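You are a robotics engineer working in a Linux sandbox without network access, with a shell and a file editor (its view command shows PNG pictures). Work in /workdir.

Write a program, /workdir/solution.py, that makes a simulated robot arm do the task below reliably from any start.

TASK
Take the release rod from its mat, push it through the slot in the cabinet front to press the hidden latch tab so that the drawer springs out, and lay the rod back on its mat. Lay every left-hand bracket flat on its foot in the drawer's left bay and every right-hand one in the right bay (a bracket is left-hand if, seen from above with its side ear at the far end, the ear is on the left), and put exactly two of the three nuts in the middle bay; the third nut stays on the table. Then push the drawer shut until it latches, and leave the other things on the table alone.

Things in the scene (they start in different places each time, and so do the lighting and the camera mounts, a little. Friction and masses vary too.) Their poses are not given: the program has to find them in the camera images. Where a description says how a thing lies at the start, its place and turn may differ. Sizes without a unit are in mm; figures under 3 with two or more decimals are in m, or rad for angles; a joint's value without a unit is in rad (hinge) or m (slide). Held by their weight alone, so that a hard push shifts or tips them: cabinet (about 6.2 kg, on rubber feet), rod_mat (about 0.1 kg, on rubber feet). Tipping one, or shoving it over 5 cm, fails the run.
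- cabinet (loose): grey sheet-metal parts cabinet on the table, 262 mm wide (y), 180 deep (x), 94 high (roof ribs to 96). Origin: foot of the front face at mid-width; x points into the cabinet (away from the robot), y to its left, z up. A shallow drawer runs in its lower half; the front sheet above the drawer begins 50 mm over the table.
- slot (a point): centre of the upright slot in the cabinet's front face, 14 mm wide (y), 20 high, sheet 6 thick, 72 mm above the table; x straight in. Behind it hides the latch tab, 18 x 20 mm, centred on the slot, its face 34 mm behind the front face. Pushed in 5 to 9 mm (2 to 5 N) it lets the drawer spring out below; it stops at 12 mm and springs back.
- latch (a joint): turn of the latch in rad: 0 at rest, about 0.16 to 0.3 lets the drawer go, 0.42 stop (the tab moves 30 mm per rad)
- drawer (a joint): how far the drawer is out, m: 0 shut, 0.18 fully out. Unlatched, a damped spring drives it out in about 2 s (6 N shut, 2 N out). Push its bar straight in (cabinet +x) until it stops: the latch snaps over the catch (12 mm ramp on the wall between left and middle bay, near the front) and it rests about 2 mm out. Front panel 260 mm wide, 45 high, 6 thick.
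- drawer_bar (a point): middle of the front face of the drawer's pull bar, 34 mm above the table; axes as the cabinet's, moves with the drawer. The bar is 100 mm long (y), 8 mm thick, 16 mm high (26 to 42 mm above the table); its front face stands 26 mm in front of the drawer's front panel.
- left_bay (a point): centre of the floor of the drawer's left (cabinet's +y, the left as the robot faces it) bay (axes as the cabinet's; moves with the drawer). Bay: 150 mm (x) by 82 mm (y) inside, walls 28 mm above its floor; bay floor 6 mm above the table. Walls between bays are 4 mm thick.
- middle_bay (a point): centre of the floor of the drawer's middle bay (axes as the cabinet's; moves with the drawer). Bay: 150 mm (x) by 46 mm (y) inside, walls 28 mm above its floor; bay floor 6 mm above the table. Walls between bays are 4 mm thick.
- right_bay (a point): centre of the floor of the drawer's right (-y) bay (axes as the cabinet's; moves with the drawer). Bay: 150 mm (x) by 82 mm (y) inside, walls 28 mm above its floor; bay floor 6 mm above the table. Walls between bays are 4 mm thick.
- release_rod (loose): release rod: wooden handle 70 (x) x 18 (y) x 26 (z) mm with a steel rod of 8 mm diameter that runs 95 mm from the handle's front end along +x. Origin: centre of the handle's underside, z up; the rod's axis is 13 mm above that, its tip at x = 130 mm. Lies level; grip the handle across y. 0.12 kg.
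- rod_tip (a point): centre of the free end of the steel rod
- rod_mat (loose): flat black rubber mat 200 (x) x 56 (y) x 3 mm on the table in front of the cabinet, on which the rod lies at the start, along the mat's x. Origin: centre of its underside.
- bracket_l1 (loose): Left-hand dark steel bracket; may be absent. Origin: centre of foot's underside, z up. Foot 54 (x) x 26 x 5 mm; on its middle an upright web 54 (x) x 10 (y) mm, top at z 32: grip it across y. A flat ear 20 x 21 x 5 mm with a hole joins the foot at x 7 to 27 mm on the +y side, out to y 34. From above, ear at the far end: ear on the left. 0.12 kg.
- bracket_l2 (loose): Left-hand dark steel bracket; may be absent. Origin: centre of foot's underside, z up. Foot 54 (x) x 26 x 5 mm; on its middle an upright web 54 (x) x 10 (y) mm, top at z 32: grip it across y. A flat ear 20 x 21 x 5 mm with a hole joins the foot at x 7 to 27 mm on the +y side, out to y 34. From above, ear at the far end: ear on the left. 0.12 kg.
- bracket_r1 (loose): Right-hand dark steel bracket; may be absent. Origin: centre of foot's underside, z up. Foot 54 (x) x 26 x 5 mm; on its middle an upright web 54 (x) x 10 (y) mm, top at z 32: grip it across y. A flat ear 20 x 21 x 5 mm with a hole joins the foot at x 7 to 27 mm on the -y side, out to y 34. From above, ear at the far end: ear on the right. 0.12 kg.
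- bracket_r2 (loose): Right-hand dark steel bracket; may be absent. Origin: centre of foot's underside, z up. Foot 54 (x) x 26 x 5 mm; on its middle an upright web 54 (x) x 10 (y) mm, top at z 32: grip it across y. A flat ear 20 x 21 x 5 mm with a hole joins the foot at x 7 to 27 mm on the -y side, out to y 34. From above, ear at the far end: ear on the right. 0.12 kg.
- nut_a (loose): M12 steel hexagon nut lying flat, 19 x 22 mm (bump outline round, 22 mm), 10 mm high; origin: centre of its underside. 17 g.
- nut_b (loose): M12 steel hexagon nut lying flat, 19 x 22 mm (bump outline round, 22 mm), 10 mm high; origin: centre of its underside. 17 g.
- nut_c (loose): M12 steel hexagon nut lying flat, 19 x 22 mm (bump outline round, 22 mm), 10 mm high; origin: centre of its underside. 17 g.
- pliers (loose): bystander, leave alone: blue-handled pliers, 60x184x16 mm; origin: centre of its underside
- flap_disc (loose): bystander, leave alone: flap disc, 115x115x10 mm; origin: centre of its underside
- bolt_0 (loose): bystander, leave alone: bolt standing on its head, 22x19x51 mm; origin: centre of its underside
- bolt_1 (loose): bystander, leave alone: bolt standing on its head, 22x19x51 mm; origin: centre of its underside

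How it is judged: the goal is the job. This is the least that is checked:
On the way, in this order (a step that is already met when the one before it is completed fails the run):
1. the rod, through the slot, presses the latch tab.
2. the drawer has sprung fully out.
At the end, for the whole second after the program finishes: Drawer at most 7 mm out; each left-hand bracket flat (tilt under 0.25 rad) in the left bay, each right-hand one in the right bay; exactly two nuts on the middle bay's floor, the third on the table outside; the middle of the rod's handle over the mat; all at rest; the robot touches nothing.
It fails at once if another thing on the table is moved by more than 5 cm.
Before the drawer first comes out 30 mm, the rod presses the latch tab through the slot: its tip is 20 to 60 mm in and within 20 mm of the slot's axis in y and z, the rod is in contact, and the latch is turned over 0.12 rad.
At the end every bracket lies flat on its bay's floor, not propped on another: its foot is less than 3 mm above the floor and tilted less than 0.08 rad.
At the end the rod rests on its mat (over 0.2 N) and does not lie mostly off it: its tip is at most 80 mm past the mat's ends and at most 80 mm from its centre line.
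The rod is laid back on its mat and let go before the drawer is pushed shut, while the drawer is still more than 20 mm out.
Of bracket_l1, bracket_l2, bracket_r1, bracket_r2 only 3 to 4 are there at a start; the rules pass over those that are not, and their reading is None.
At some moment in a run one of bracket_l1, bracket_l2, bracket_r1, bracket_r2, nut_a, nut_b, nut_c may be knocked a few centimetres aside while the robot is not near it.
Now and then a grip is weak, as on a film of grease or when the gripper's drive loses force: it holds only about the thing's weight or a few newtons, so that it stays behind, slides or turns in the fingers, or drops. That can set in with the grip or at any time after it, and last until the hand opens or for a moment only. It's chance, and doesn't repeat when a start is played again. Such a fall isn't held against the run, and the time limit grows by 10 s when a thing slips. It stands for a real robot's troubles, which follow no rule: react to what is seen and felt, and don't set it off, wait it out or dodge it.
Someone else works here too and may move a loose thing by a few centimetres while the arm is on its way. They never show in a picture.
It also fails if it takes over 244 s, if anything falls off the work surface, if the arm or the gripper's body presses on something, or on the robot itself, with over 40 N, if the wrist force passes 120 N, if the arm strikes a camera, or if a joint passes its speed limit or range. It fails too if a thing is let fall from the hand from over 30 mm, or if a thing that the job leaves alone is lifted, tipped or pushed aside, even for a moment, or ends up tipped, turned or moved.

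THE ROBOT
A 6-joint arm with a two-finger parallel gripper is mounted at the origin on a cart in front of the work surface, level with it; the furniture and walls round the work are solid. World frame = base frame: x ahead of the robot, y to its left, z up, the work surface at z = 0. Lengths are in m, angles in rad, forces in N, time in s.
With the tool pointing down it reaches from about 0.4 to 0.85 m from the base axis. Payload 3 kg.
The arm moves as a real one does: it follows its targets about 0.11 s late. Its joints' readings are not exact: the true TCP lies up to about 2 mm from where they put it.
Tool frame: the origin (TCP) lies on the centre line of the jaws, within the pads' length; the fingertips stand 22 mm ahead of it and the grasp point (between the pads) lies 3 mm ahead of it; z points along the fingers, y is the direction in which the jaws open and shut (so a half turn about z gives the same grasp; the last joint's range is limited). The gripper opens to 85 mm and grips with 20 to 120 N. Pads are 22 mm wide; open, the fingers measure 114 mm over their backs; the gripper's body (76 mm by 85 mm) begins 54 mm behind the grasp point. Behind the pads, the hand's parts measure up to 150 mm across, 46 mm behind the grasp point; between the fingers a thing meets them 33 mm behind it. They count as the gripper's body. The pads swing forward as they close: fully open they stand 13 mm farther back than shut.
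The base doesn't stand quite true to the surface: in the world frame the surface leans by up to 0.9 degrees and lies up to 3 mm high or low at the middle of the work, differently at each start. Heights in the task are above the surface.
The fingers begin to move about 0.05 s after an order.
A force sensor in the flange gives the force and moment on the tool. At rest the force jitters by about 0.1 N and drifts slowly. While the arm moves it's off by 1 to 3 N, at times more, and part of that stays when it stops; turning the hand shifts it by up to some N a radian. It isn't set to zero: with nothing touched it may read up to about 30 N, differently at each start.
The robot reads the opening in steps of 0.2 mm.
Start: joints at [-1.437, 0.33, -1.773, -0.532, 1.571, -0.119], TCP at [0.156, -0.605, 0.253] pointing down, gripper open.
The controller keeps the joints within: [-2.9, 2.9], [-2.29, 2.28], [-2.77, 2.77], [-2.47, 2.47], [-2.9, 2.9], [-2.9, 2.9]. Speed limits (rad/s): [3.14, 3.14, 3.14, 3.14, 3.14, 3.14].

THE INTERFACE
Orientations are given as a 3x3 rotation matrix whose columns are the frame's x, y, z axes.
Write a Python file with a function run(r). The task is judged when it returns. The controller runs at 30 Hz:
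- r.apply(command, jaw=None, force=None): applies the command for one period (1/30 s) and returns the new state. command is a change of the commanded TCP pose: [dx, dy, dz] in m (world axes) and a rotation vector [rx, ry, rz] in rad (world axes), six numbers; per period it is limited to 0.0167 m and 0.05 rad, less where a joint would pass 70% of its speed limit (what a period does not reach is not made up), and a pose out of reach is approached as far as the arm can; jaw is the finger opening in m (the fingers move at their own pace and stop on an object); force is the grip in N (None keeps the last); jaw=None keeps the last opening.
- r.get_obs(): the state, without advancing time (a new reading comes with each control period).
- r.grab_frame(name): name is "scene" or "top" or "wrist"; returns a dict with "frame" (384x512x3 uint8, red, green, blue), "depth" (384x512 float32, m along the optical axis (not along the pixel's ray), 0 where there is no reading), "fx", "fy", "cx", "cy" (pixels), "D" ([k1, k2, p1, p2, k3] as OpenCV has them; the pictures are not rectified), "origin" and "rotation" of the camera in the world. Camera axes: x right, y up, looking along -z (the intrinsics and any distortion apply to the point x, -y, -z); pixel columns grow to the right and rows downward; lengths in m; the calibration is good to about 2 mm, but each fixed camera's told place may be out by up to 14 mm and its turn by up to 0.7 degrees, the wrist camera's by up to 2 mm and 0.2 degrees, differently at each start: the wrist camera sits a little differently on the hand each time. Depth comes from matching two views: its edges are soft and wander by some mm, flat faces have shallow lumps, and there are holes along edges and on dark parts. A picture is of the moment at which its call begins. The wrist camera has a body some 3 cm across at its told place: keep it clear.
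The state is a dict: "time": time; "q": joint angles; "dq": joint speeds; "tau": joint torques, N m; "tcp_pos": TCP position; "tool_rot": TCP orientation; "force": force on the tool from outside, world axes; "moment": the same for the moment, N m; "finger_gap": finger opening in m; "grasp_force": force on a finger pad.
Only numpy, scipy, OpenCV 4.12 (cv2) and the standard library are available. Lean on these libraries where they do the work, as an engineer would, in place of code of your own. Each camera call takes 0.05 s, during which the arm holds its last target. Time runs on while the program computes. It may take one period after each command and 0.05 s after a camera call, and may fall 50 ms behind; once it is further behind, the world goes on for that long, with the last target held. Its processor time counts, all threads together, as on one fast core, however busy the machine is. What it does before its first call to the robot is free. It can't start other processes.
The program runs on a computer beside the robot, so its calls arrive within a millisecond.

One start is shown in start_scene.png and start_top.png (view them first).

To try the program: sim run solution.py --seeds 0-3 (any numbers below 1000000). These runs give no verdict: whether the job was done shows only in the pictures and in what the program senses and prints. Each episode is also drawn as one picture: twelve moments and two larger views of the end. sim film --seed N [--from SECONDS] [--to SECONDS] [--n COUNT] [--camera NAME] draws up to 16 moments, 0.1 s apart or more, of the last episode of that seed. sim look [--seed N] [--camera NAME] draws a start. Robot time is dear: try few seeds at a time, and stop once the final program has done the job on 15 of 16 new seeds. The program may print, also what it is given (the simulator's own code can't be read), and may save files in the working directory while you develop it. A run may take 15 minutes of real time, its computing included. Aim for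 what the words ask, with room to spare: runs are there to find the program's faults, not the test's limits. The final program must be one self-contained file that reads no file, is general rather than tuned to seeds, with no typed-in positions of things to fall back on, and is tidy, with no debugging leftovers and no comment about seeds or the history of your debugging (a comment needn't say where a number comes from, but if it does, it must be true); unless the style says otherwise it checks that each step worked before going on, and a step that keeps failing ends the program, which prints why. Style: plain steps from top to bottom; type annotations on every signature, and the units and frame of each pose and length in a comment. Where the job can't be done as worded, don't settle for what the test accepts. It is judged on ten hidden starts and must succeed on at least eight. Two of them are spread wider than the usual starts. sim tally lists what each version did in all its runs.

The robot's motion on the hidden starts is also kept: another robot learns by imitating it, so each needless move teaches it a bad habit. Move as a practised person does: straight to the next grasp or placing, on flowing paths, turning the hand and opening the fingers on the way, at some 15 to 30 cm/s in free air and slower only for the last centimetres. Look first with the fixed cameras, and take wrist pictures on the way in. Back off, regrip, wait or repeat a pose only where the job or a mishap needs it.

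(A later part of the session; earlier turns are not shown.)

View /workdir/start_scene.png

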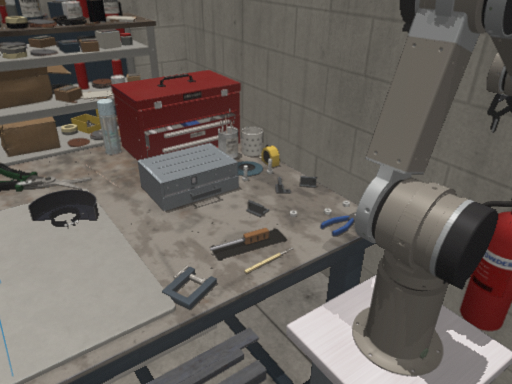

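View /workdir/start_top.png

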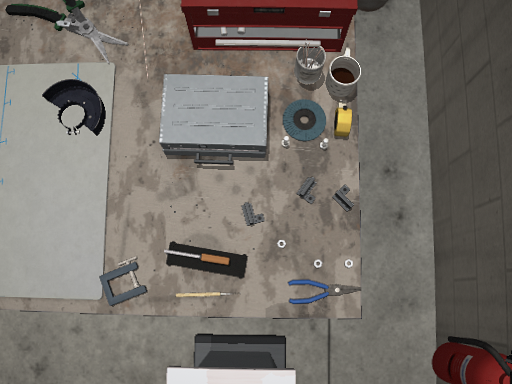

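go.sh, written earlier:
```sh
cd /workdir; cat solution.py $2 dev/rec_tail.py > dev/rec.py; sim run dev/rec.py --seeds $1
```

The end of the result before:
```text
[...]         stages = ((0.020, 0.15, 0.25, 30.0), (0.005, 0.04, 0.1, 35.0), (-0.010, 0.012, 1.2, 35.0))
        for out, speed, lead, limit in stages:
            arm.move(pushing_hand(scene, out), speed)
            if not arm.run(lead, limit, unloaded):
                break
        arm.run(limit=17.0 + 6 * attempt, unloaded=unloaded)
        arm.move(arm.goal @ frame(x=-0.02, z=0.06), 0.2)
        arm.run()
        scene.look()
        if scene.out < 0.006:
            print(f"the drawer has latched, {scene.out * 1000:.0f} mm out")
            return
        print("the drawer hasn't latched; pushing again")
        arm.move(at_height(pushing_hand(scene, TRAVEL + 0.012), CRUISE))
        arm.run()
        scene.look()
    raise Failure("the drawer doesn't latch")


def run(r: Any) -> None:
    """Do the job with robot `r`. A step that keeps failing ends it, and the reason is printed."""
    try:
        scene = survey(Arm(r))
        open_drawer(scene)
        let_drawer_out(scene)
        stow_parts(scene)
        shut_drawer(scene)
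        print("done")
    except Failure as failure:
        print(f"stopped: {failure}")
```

```bash
cd /workdir && sim run solution.py --seeds 100-103; sim tally | tail -1
```

```text
seed 100: ran (45.98 s, 0.14 s of it while the program computed)
  peaks (forces smoothed over 0.04 s; joint_speed as a share of its limit): {'wrist_N': 26.75, 'joint_speed': 0.54}; upsets: ['nut_c knocked at 7.1 s']
  printed:
    found 3 brackets and 3 nuts
    the drawer is open and the rod is back on its mat
    set a nut down in the middle bay
    set a nut down in the middle bay
    set a bracket down in the right bay
    set a bracket down in the left bay
    set a bracket down in the right bay
    3 brackets and 2 nuts are seen flat in their bays
    the drawer has latched, 2 mm out
    done
seed 101: ran (56.86 s, 0.56 s of it while the program computed)
  peaks (forces smoothed over 0.04 s; joint_speed as a share of its limit): {'wrist_N': 30.15, 'joint_speed': 0.53}; upsets: ['bracket_l2 knocked at 26.4 s']
  printed:
    found 4 brackets and 3 nuts
    moved a bracket out of the drawer's way
    the drawer is open and the rod is back on its mat
    set a nut down in the middle bay
    set a nut down in the middle bay
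    set a bracket down in the left bay
    set a bracket down in the right bay
    set a bracket down in the left bay
    set a bracket down in the right bay
    4 brackets and 2 nuts are seen flat in their bays
    the drawer has latched, 2 mm out
    done
seed 102: ran (58.99 s, 0.17 s of it while the program computed)
  peaks (forces smoothed over 0.04 s; joint_speed as a share of its limit): {'wrist_N': 29.42, 'joint_speed': 0.57}; upsets: ['cabinet was moved 26 mm at 3.5 s', 'bracket_r2 knocked at 10.1 s']
  printed:
    found 4 brackets and 3 nuts
    moved a nut out of the drawer's way
    the drawer is open and the rod is back on its mat
    set a nut down in the middle bay
    stowing a nut: it slipped out of the fingers
    set a nut down in the middle bay
    set a bracket down in the right bay
    set a bracket down in the left bay
    set a bracket down in the right bay
    set a bracket down in the left bay
    4 brackets and 2 nuts are seen flat in their bays
    the drawer has latched, 0 mm out
    done
seed 103: ran (44.89 s, 0.06 s of it while the program computed)
  peaks (forces smoothed over 0.04 s; joint_speed as a share of its limit): {'wrist_N': 27.95, 'joint_speed': 0.54}; upsets: ['cabinet was moved 18 mm at 5.4 s', 'nut_a knocked at 23.2 s']
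  printed:
    found 3 brackets and 3 nuts
    the drawer is open and the rod is back on its mat
    set a nut down in the middle bay
    set a nut down in the middle bay
    set a bracket down in the right bay
    set a bracket down in the left bay
    set a bracket down in the left bay
    3 brackets and 2 nuts are seen flat in their bays
    the drawer has latched, 2 mm out
    done
seed 100 drawn, picture: /workdir/pics/film_25_100.png
seed 101 drawn, picture: /workdir/pics/film_25_101.png
seed 102 drawn, picture: /workdir/pics/film_25_102.png
seed 103 drawn, picture: /workdir/pics/film_25_103.png
4 run
version 11, solution.py as it stands: 4 runs, on seeds 100-103; peak wrist force 30 N, highest fall 4 mm, largest shift of a thing to be left alone 0 mm
```

```bash
cd /workdir && sim film --seed 100 --from 40.3 --to 41.0 --n 2 --camera wrist; ls -t pics | head -3; python3 -c "
import cv2,glob,os
f=max(glob.glob('pics/*'),key=os.path.getmtime);print(f,cv2.imread(f).shape)"
```

```text
picture: /workdir/pics/part_0_100.png
part_0_100.png
film_25_103.png
film_25_102.png
pics/part_0_100.png (450, 1200, 3)
```

```bash
cd /workdir && cat > dev/verify.py <<'E'
import sys,subprocess,cv2,glob,os,numpy as np
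rows=[]
for a in sys.argv[1:]:
    seed,T=a.split(':');T=float(T)
    def film(cam,t0,t1):
        out=subprocess.run(f'sim film --seed {seed} --from {t0:.2f} --to {t1:.2f} --n 2 --camera {cam}',shell=True,capture_output=True,text=True).stdout
        return cv2.imread(out.split('picture:')[1].split()[0])
    w=film('wrist',T-5.3,T-4.3)
    end=cv2.imread(max(glob.glob(f'pics/film_*_{seed}.png'),key=os.path.getmtime))[-450:,600:]
    row=np.hstack([w,end]);cv2.putText(row,seed,(5,60),0,1.2,(0,0,255),3);rows.append(row)
cv2.imwrite('m.png',np.vstack(rows))
E
python3 dev/verify.py 100:45.98 101:56.86 102:58.99 103:44.89
```

View /workdir/m.png

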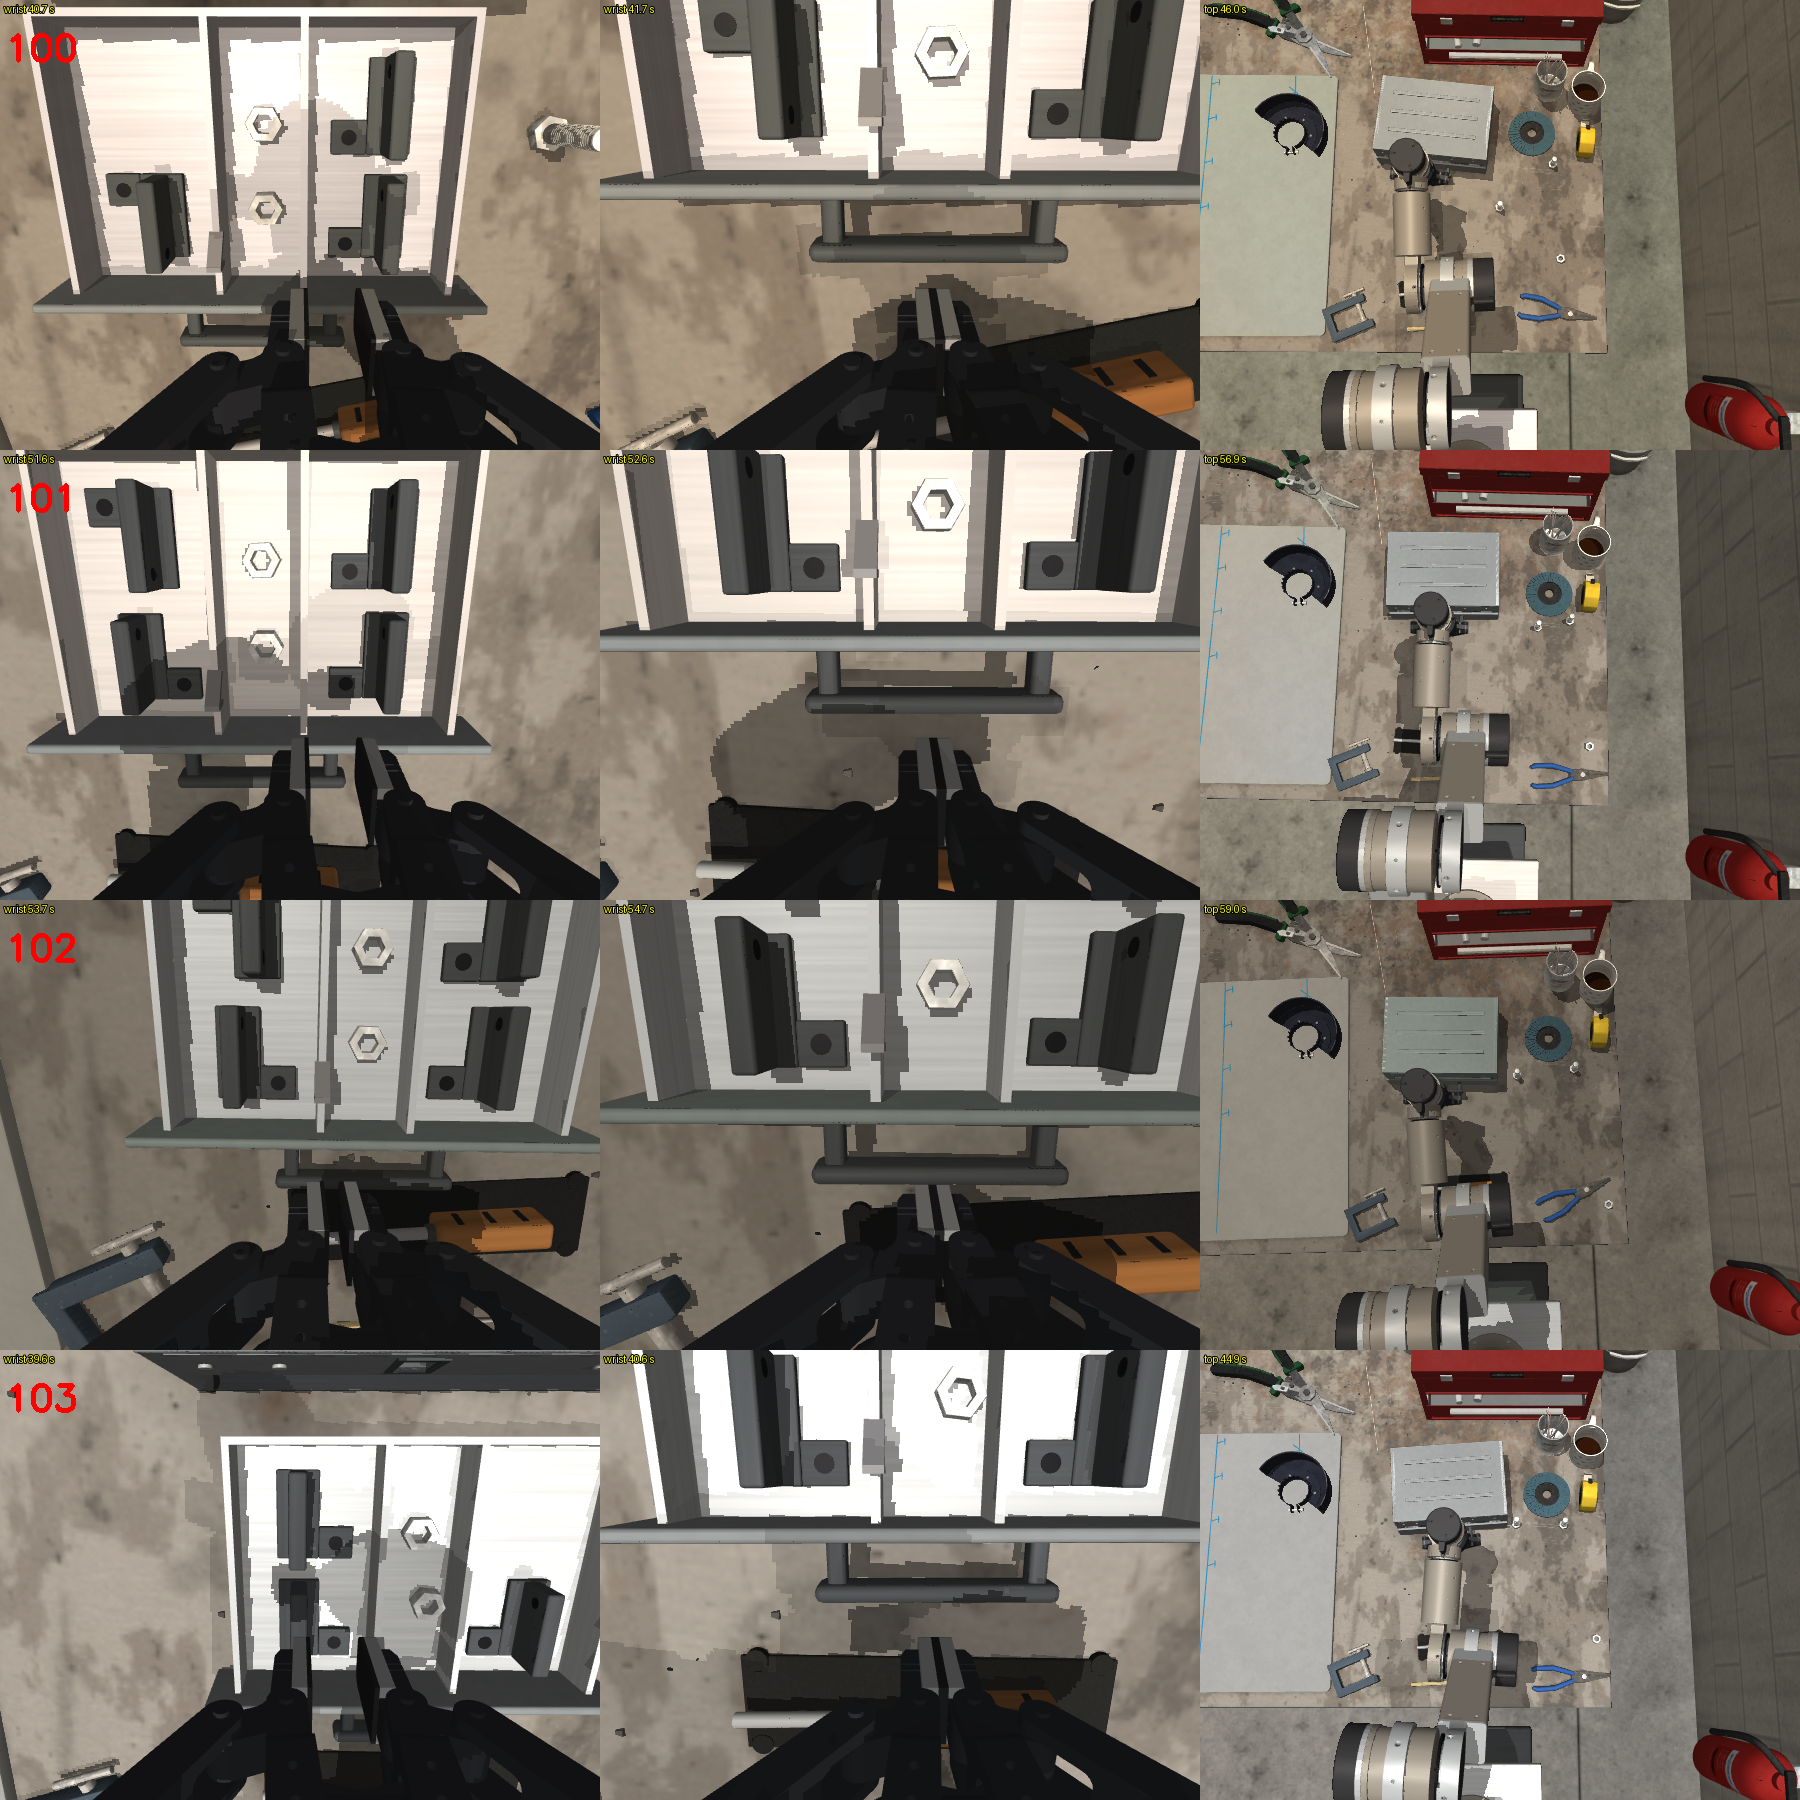

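```bash
cd /workdir && sim run solution.py --seeds 104-107 | tee dev/last.txt; sim tally | tail -1; python3 dev/verify.py $(sed -n 's/^seed \([0-9]*\): ran (\([0-9.]*\) s.*/\1:\2/p' dev/last.txt)
```

View /workdir/m.png

```text
seed 104: ran (57.69 s, 0.91 s of it while the program computed)
  peaks (forces smoothed over 0.04 s; joint_speed as a share of its limit): {'wrist_N': 28.21, 'joint_speed': 0.55}; upsets: ['bracket_l1 knocked at 26.2 s']
  printed:
    found 4 brackets and 3 nuts
    the drawer is open and the rod is back on its mat
    stowing a nut: it slipped out of the fingers
    set a nut down in the middle bay
    set a nut down in the middle bay
    stowing a bracket: it isn't where it was
    set a bracket down in the left bay
    set a bracket down in the left bay
    set a bracket down in the right bay
    set a bracket down in the right bay
    4 brackets and 2 nuts are seen flat in their bays
    the drawer has latched, 0 mm out
    done
seed 105: ran (56.86 s, 0.17 s of it while the program computed)
  peaks (forces smoothed over 0.04 s; joint_speed as a share of its limit): {'wrist_N': 27.85, 'joint_speed': 0.54}; upsets: ['cabinet was moved 29 mm at 4.8 s', 'bracket_r2 knocked at 27.6 s']
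  printed:
    found 3 brackets and 3 nuts
    moved a nut out of the drawer's way
    the drawer is open and the rod is back on its mat
    set a nut down in the middle bay
    set a nut down in the middle bay
    stowing a bracket: it slipped out of the fingers
    set a bracket down in the right bay
    set a bracket down in the right bay
    set a bracket down in the left bay
    stowing a bracket: the wrist camera doesn't show it
    3 brackets and 2 nuts are seen flat in their bays
    the drawer has latched, 2 mm out
    done
seed 106: ran (71.77 s, 6.68 s of it while the program computed)
  peaks (forces smoothed over 0.04 s; joint_speed as a share of its limit): {'wrist_N': 48.55, 'joint_speed': 0.55}; upsets: ['bracket_l2 knocked at 39.2 s']
  printed:
    found 4 brackets and 3 nuts
    the drawer is open and the rod is back on its mat
    set a nut down in the middle bay
    set a nut down in the middle bay
    set a bracket down in the left bay
    set a bracket down in the right bay
    set a bracket down in the right bay
    the load touched too early; looking again
    the load touched too early; looking again
    set a bracket down in the left bay
    stowing a bracket: there is no room for the fingers
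    stowing a bracket: there is no room for the fingers
    stowing a bracket: there is no room for the fingers
    stowing a bracket: there is no room for the fingers
    stowing a bracket: there is no room for the fingers
    stowing a bracket: there is no room for the fingers
    stowing a bracket: there is no room for the fingers
    stowing a bracket: there is no room for the fingers
    stowing a bracket: there is no room for the fingers
    stowing a bracket: there is no room for the fingers
    stopped: a bracket isn't in its place after 6 tries
seed 107: ran (55.27 s)
  peaks (forces smoothed over 0.04 s; joint_speed as a share of its limit): {'wrist_N': 25.89, 'joint_speed': 0.55}; upsets: ['bracket_r1 knocked at 44.8 s']
  printed:
    found 4 brackets and 3 nuts
    moved a bracket out of the drawer's way
    the drawer is open and the rod is back on its mat
    set a nut down in the middle bay
    set a nut down in the middle bay
    set a bracket down in the right bay
    set a bracket down in the right bay
    set a bracket down in the left bay
    set a bracket down in the left bay
    4 brackets and 2 nuts are seen flat in their bays
    the drawer has latched, 2 mm out
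    done
seed 104 drawn, picture: /workdir/pics/film_29_104.png
seed 105 drawn, picture: /workdir/pics/film_29_105.png
seed 106 drawn, picture: /workdir/pics/film_29_106.png
seed 107 drawn, picture: /workdir/pics/film_29_107.png
4 run
version 11, solution.py as it stands: 8 runs, on seeds 100-107; peak wrist force 48 N, highest fall 5 mm, largest shift of a thing to be left alone 3 mm
```

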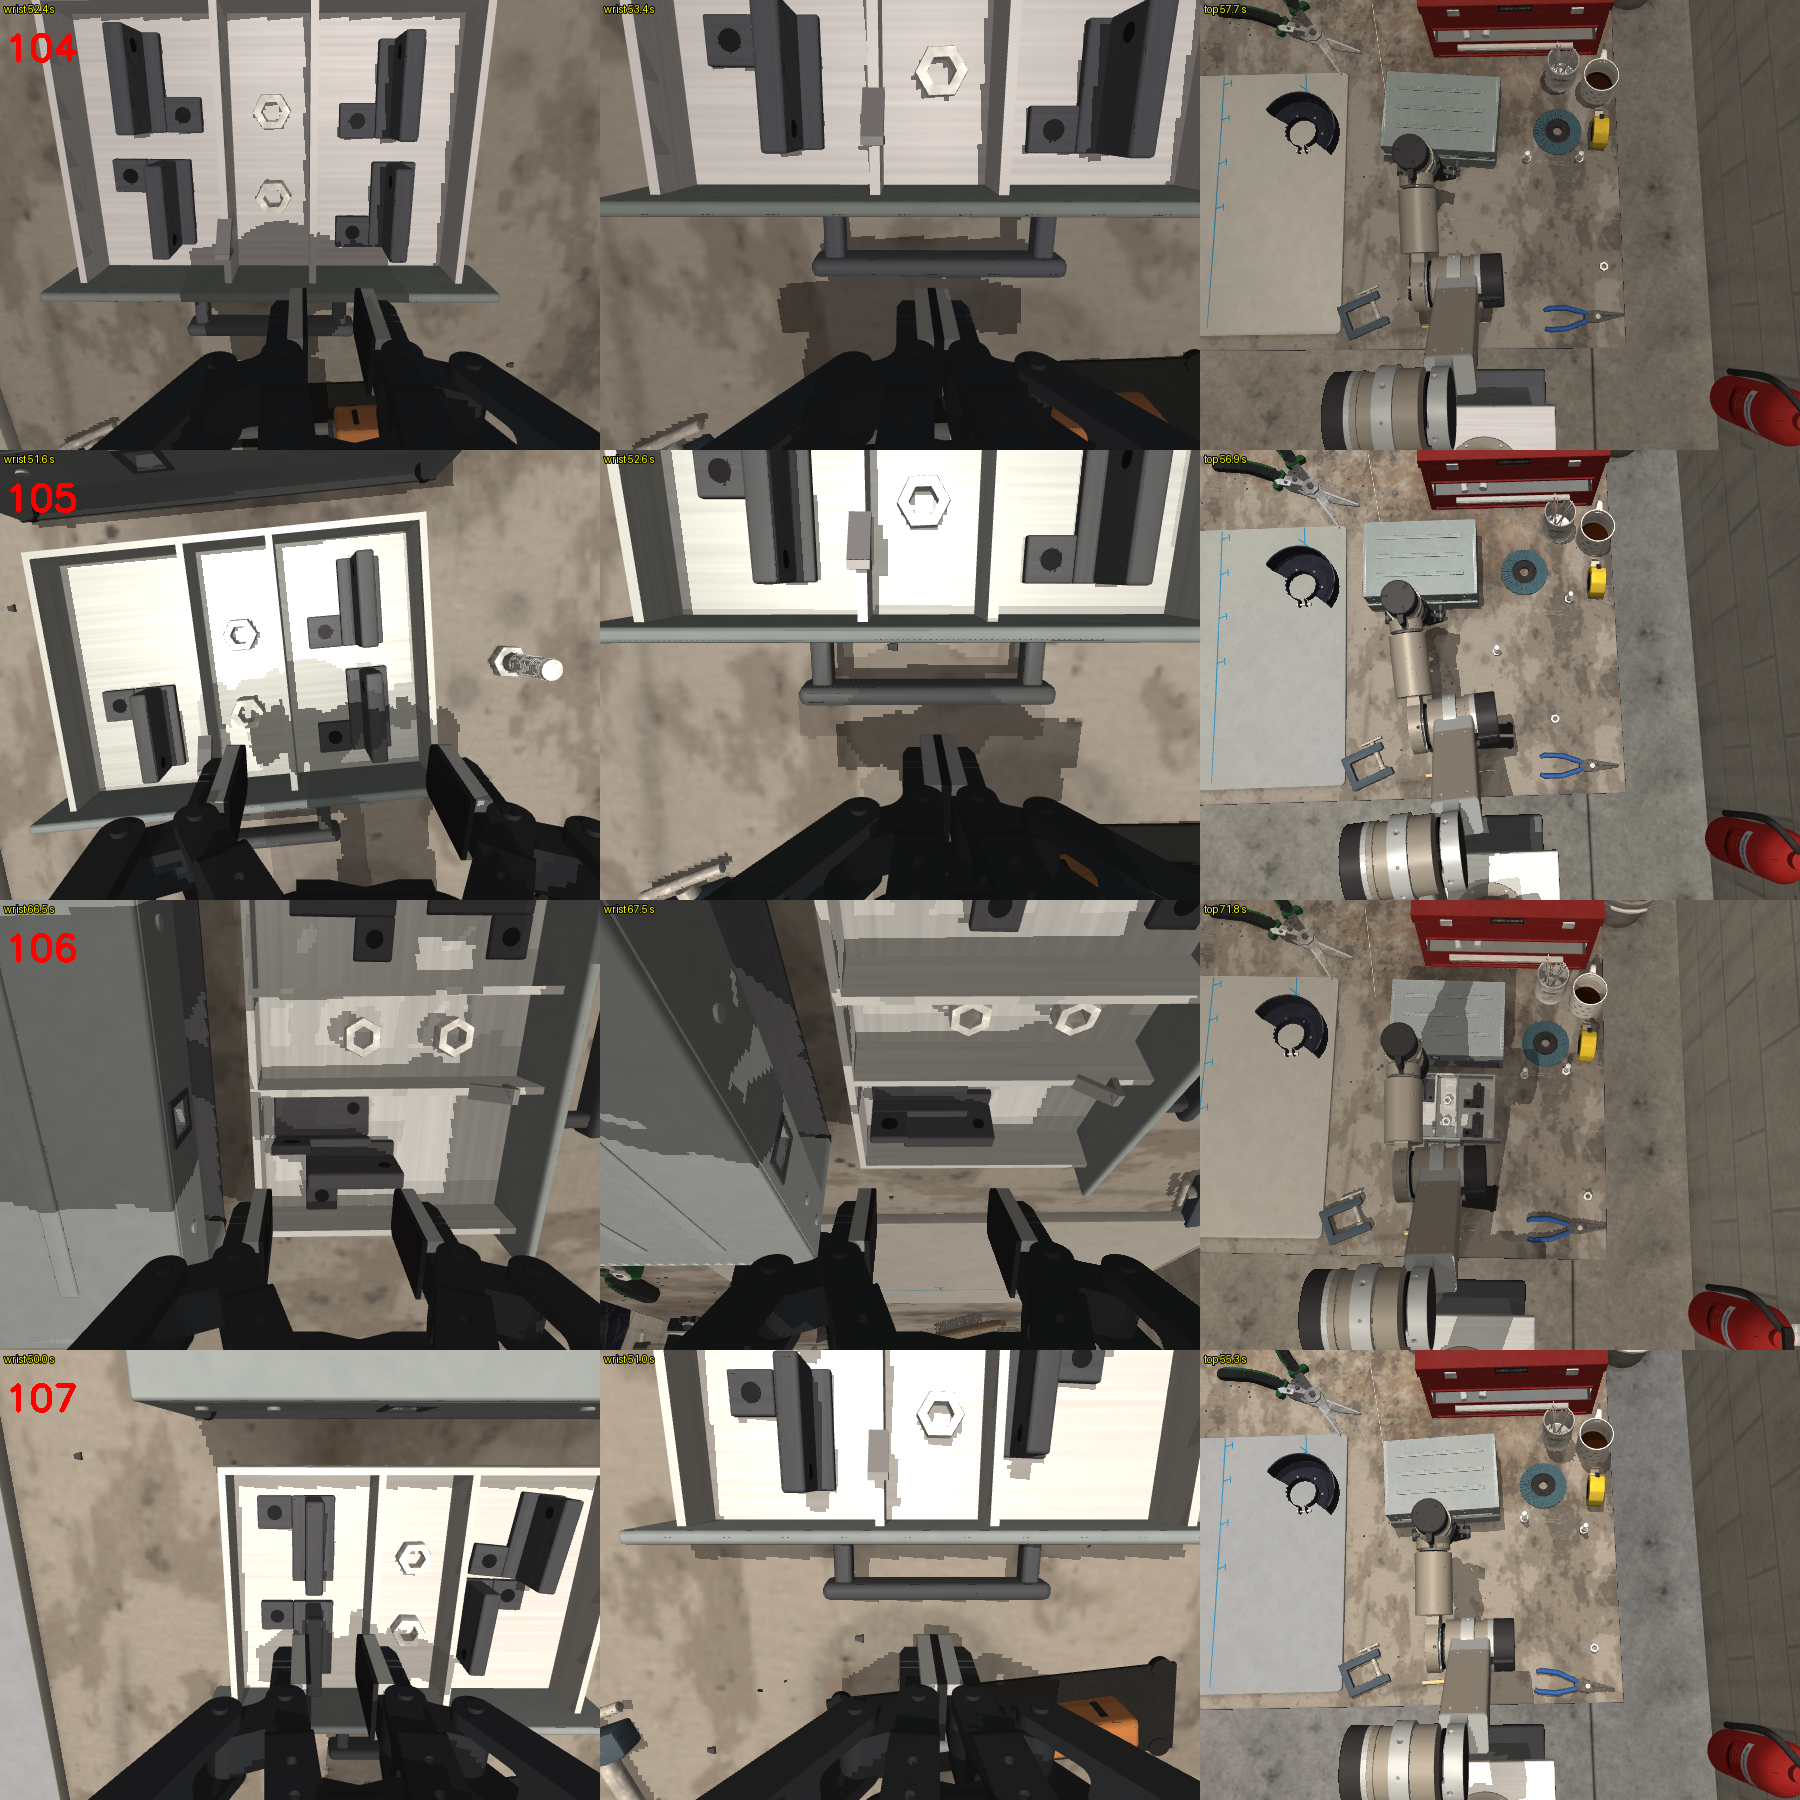

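```bash
cd /workdir && sim film --seed 106 --from 42 --to 50 --n 16 --camera wrist; cp pics/$(ls -t pics | head -1) dev/f106.png; cd dev; bash go.sh 105,106; sim tally | tail -2
```

View /workdir/dev/f106.png

```text
picture: /workdir/pics/part_9_106.png
seed 105: ran (52.93 s, 0.78 s of it while the program computed)
  peaks (forces smoothed over 0.04 s; joint_speed as a share of its limit): {'wrist_N': 24.24, 'joint_speed': 0.54}; upsets: ['cabinet was moved 29 mm at 4.8 s', 'bracket_r2 knocked at 27.5 s']
  printed:
    [2.6] found 3 brackets and 3 nuts
    [2.6] survey [('b', -1, True, 0.574, -0.203), ('n', 0, True, 0.451, -0.168), ('n', 0, True, 0.551, -0.09), ('n', 0, True, 0.548, -0.031), ('b', 1, True, 0.654, -0.236), ('b', -1, True, 0.684, -0.129)] [0.7145 0.118  0.0012] [ 0.4223  0.0738 -1.6092]
    [7.0] moved a nut out of the drawer's way
    [18.6] the drawer is open and the rod is back on its mat
    [23.6] set a nut down in the middle bay
    [28.9] set a nut down in the middle bay
    [35.0] set a bracket down in the right bay
    [40.3] set a bracket down in the right bay
    [46.3] set a bracket down in the left bay
    [47.5] 3 brackets and 2 nuts are seen flat in their bays
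    [47.5] check [('n', 0, -0.102, -0.303, 0.0, -0.483), ('n', 0, 0.046, 0.001, 0.006, -0.487), ('n', 0, 0.096, 0.001, 0.006, 0.484), ('b', -1, 0.039, -0.074, 0.006, -3.13), ('b', -1, 0.11, -0.074, 0.006, -3.135), ('b', 1, 0.041, 0.059, 0.006, 0.008)]
    [50.9] the drawer has latched, 1 mm out
    [50.9] done
    record 37442
seed 106: ran (80.7 s, 8.97 s of it while the program computed)
  peaks (forces smoothed over 0.04 s; joint_speed as a share of its limit): {'wrist_N': 46.44, 'joint_speed': 0.55}; upsets: ['bracket_l2 knocked at 39.2 s']
  printed:
    [2.2] found 4 brackets and 3 nuts
    [2.2] survey [('b', 1, True, 0.543, -0.283), ('n', 0, True, 0.419, -0.277), ('n', 0, True, 0.545, -0.201), ('b', 1, True, 0.492, -0.144), ('n', 0, True, 0.502, -0.06), ('b', 0, False, 0.657, -0.181), ('b', 0, False, 0.651, -0.265)] [ 0.7241  0.0495 -0.0152] [ 0.4215 -0.0093  1.4014]
    [11.7] the drawer is open and the rod is back on its mat
    [17.2] set a nut down in the middle bay
    [22.5] set a nut down in the middle bay
    [27.7] set a bracket down in the left bay
    [32.8] set a bracket down in the right bay
    [37.9] set a bracket down in the right bay
    [43.3] the load touched too early; looking again
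    [44.2] the load touched too early; looking again
    [45.3] set a bracket down in the left bay
    [46.0]   fallen True [ 0.662   0.1121  0.0192 -0.0268  0.0028  1.7919]
    [46.4]   fallen True [ 0.6616  0.112   0.0194  0.0026 -0.0043  1.7996]
    [46.5]   fallen True [ 0.6618  0.1116  0.0194  0.0002 -0.0039  1.8029]
    [46.5] stowing a bracket: there is no room for the fingers
    [47.5]   fallen False [ 0.5862  0.1153  0.006  -0.0139  0.      0.    ]
    [48.9]   fallen True [ 0.66    0.1115  0.0195 -0.024  -0.0035  1.7945]
    [50.2]   fallen True [ 0.6617  0.1122  0.0193 -0.0163  0.0021  1.7897]
    [50.7]   fallen True [ 0.6619  0.1121  0.0194 -0.011   0.0016  1.7977]
    [50.8]   fallen True [ 0.6615  0.1121  0.0194  0.0106 -0.005   1.7942]
    [50.8] stowing a bracket: there is no room for the fingers
    [51.7]   fallen True [ 0.6615  0.1115  0.0194  0.0061 -0.0024  1.8024]
    [53.5]   fallen True [ 0.6617  0.1114  0.0193 -0.0192  0.0036  1.7856]
    [53.7]   fallen True [ 0.6601  0.1115  0.0192 -0.0174  0.0059  1.7794]
    [53.7] stowing a bracket: there is no room for the fingers
    [55.3]   fallen True [ 0.6621  0.1114  0.0195 -0.0063  0.0012  1.7893]
    [56.2]   fallen True [ 0.6608  0.1116  0.0194 -0.0084  0.0011  1.7952]
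    [56.3]   fallen True [ 0.6609  0.1114  0.0192 -0.0184  0.0053  1.7861]
    [56.4] stowing a bracket: there is no room for the fingers
    [58.0]   fallen True [ 0.662   0.1114  0.0194 -0.0181  0.0016  1.7861]
    [58.9]   fallen True [ 0.6611  0.1113  0.0193 -0.0225  0.001   1.7761]
    [60.5]   fallen True [ 0.6616  0.1101  0.019   0.0073 -0.0028  1.7947]
    [62.1]   fallen True [ 0.6612  0.1115  0.0194 -0.0206  0.0028  1.7918]
    [62.1] stowing a bracket: there is no room for the fingers
    [63.2]   fallen True [ 0.6584  0.1115  0.0195  0.002  -0.0038  1.7904]
    [63.9]   fallen True [ 0.6602  0.1114  0.0192 -0.0218  0.0099  1.7816]
    [64.1]   fallen True [ 0.6585  0.1114  0.0192 -0.0244  0.0102  1.7796]
    [64.2] stowing a bracket: there is no room for the fingers
    [65.4]   fallen True [ 0.659   0.1115  0.0194 -0.0144  0.0013  1.785 ]
    [66.2]   fallen True [ 0.6589  0.1112  0.0193 -0.0179  0.0044  1.7796]
    [67.8]   fallen True [ 0.6614  0.1103  0.0191  0.0018 -0.0059  1.7971]
    [69.5]   fallen True [ 0.6585  0.1116  0.0193 -0.0171 -0.0006  1.7909]
    [69.6] stowing a bracket: there is no room for the fingers
    [70.9]   fallen True [ 0.6626  0.1115  0.0195 -0.0225  0.0042  1.7934]
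    [71.7]   fallen True [ 0.6612  0.1113  0.0193 -0.0125 -0.0001  1.7885]
    [71.8]   fallen True [ 0.6615  0.1115  0.0194 -0.0198  0.0052  1.7909]
    [73.4]   fallen True [ 0.6612  0.1109  0.0192  0.0297 -0.0106  1.7963]
    [75.1]   fallen True [ 0.661   0.1115  0.0193 -0.0209  0.0116  1.7875]
    [75.1] stowing a bracket: there is no room for the fingers
    [76.6]   fallen True [ 0.6586  0.1114  0.0194  0.0004 -0.0017  1.7892]
    [77.3]   fallen True [ 0.6588  0.1113  0.0192 -0.0274  0.0048  1.7786]
    [77.5]   fallen True [ 0.6584  0.1114  0.0193 -0.0236  0.0036  1.7802]
    [77.6] stowing a bracket: there is no room for the fingers
    [78.8]   fallen True [ 0.6589  0.1115  0.0194 -0.0131  0.0006  1.7905]
    [78.9] stopped: a bracket isn't in its place after 6 tries
    record 57139
seed 105 drawn, picture: /workdir/pics/film_31_105.png
seed 106 drawn, picture: /workdir/pics/film_31_106.png
2 run
version 12, dev/rec.py: 2 runs, on seeds 105-106; peak wrist force 46 N, highest fall 5 mm, largest shift of a thing to be left alone 0 mm
The program as it stands hasn't run.
```

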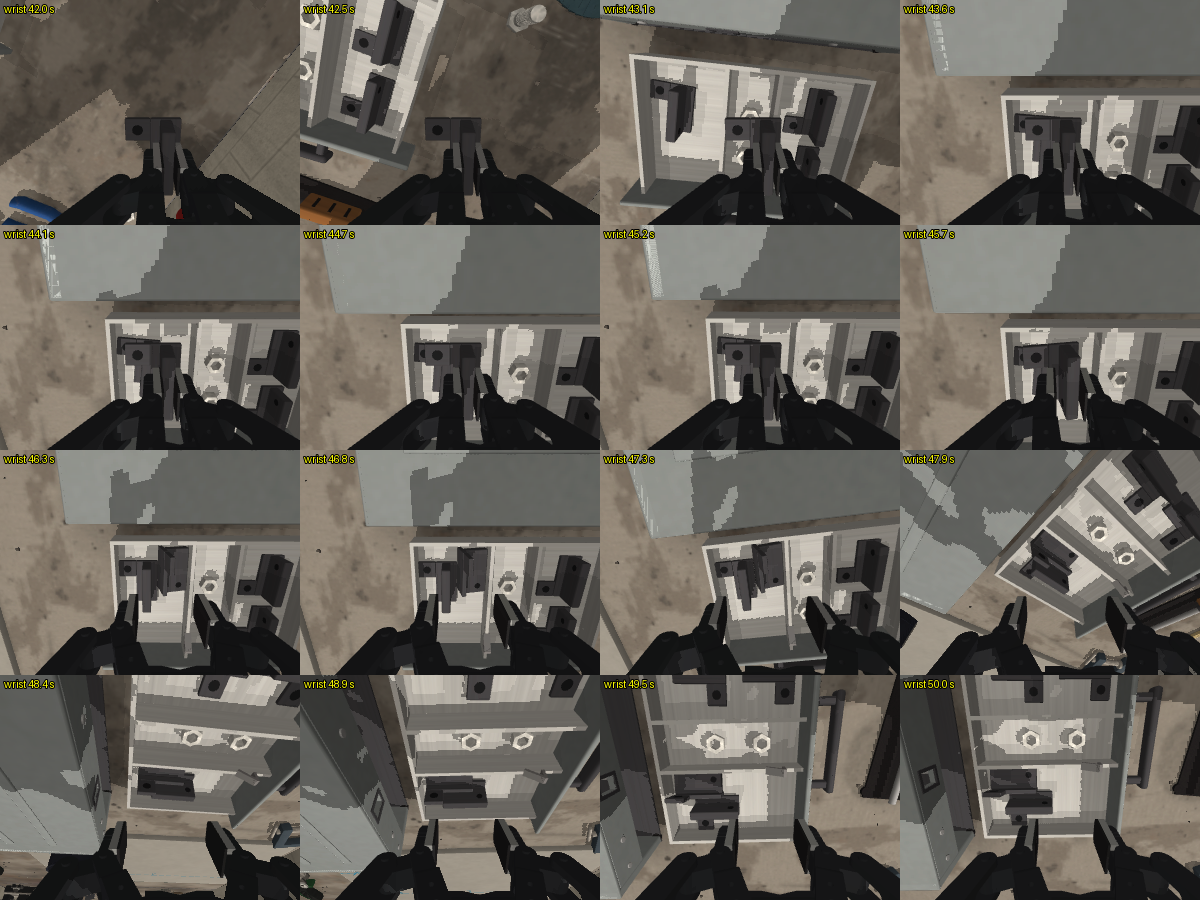

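```bash
cd /workdir && cat > dev/diff.py <<'E'
import sys,subprocess,cv2,numpy as np
rows=[]
for a in sys.argv[1:]:
    seed,t0,t1=a.split(':')
    out=subprocess.run(f'sim film --seed {seed} --from {t0} --to {t1} --n 2 --camera top',shell=True,capture_output=True,text=True).stdout
    im=cv2.imread(out.split('picture:')[1].split()[0]);A,B=im[:,:600],im[:,600:]
    c=lambda x:cv2.resize(x[60:380,260:460],None,fx=2.5,fy=2.5,interpolation=cv2.INTER_NEAREST)
    row=np.hstack([c(A),c(B),c(np.clip(cv2.absdiff(A,B).astype(int)*3,0,255).astype(np.uint8))]);cv2.putText(row,a,(5,40),0,1,(0,0,255),2);rows.append(row)
cv2.imwrite('m.png',np.vstack(rows))
E
python3 dev/diff.py 104:0:57.5 107:0:55
```

View /workdir/m.png

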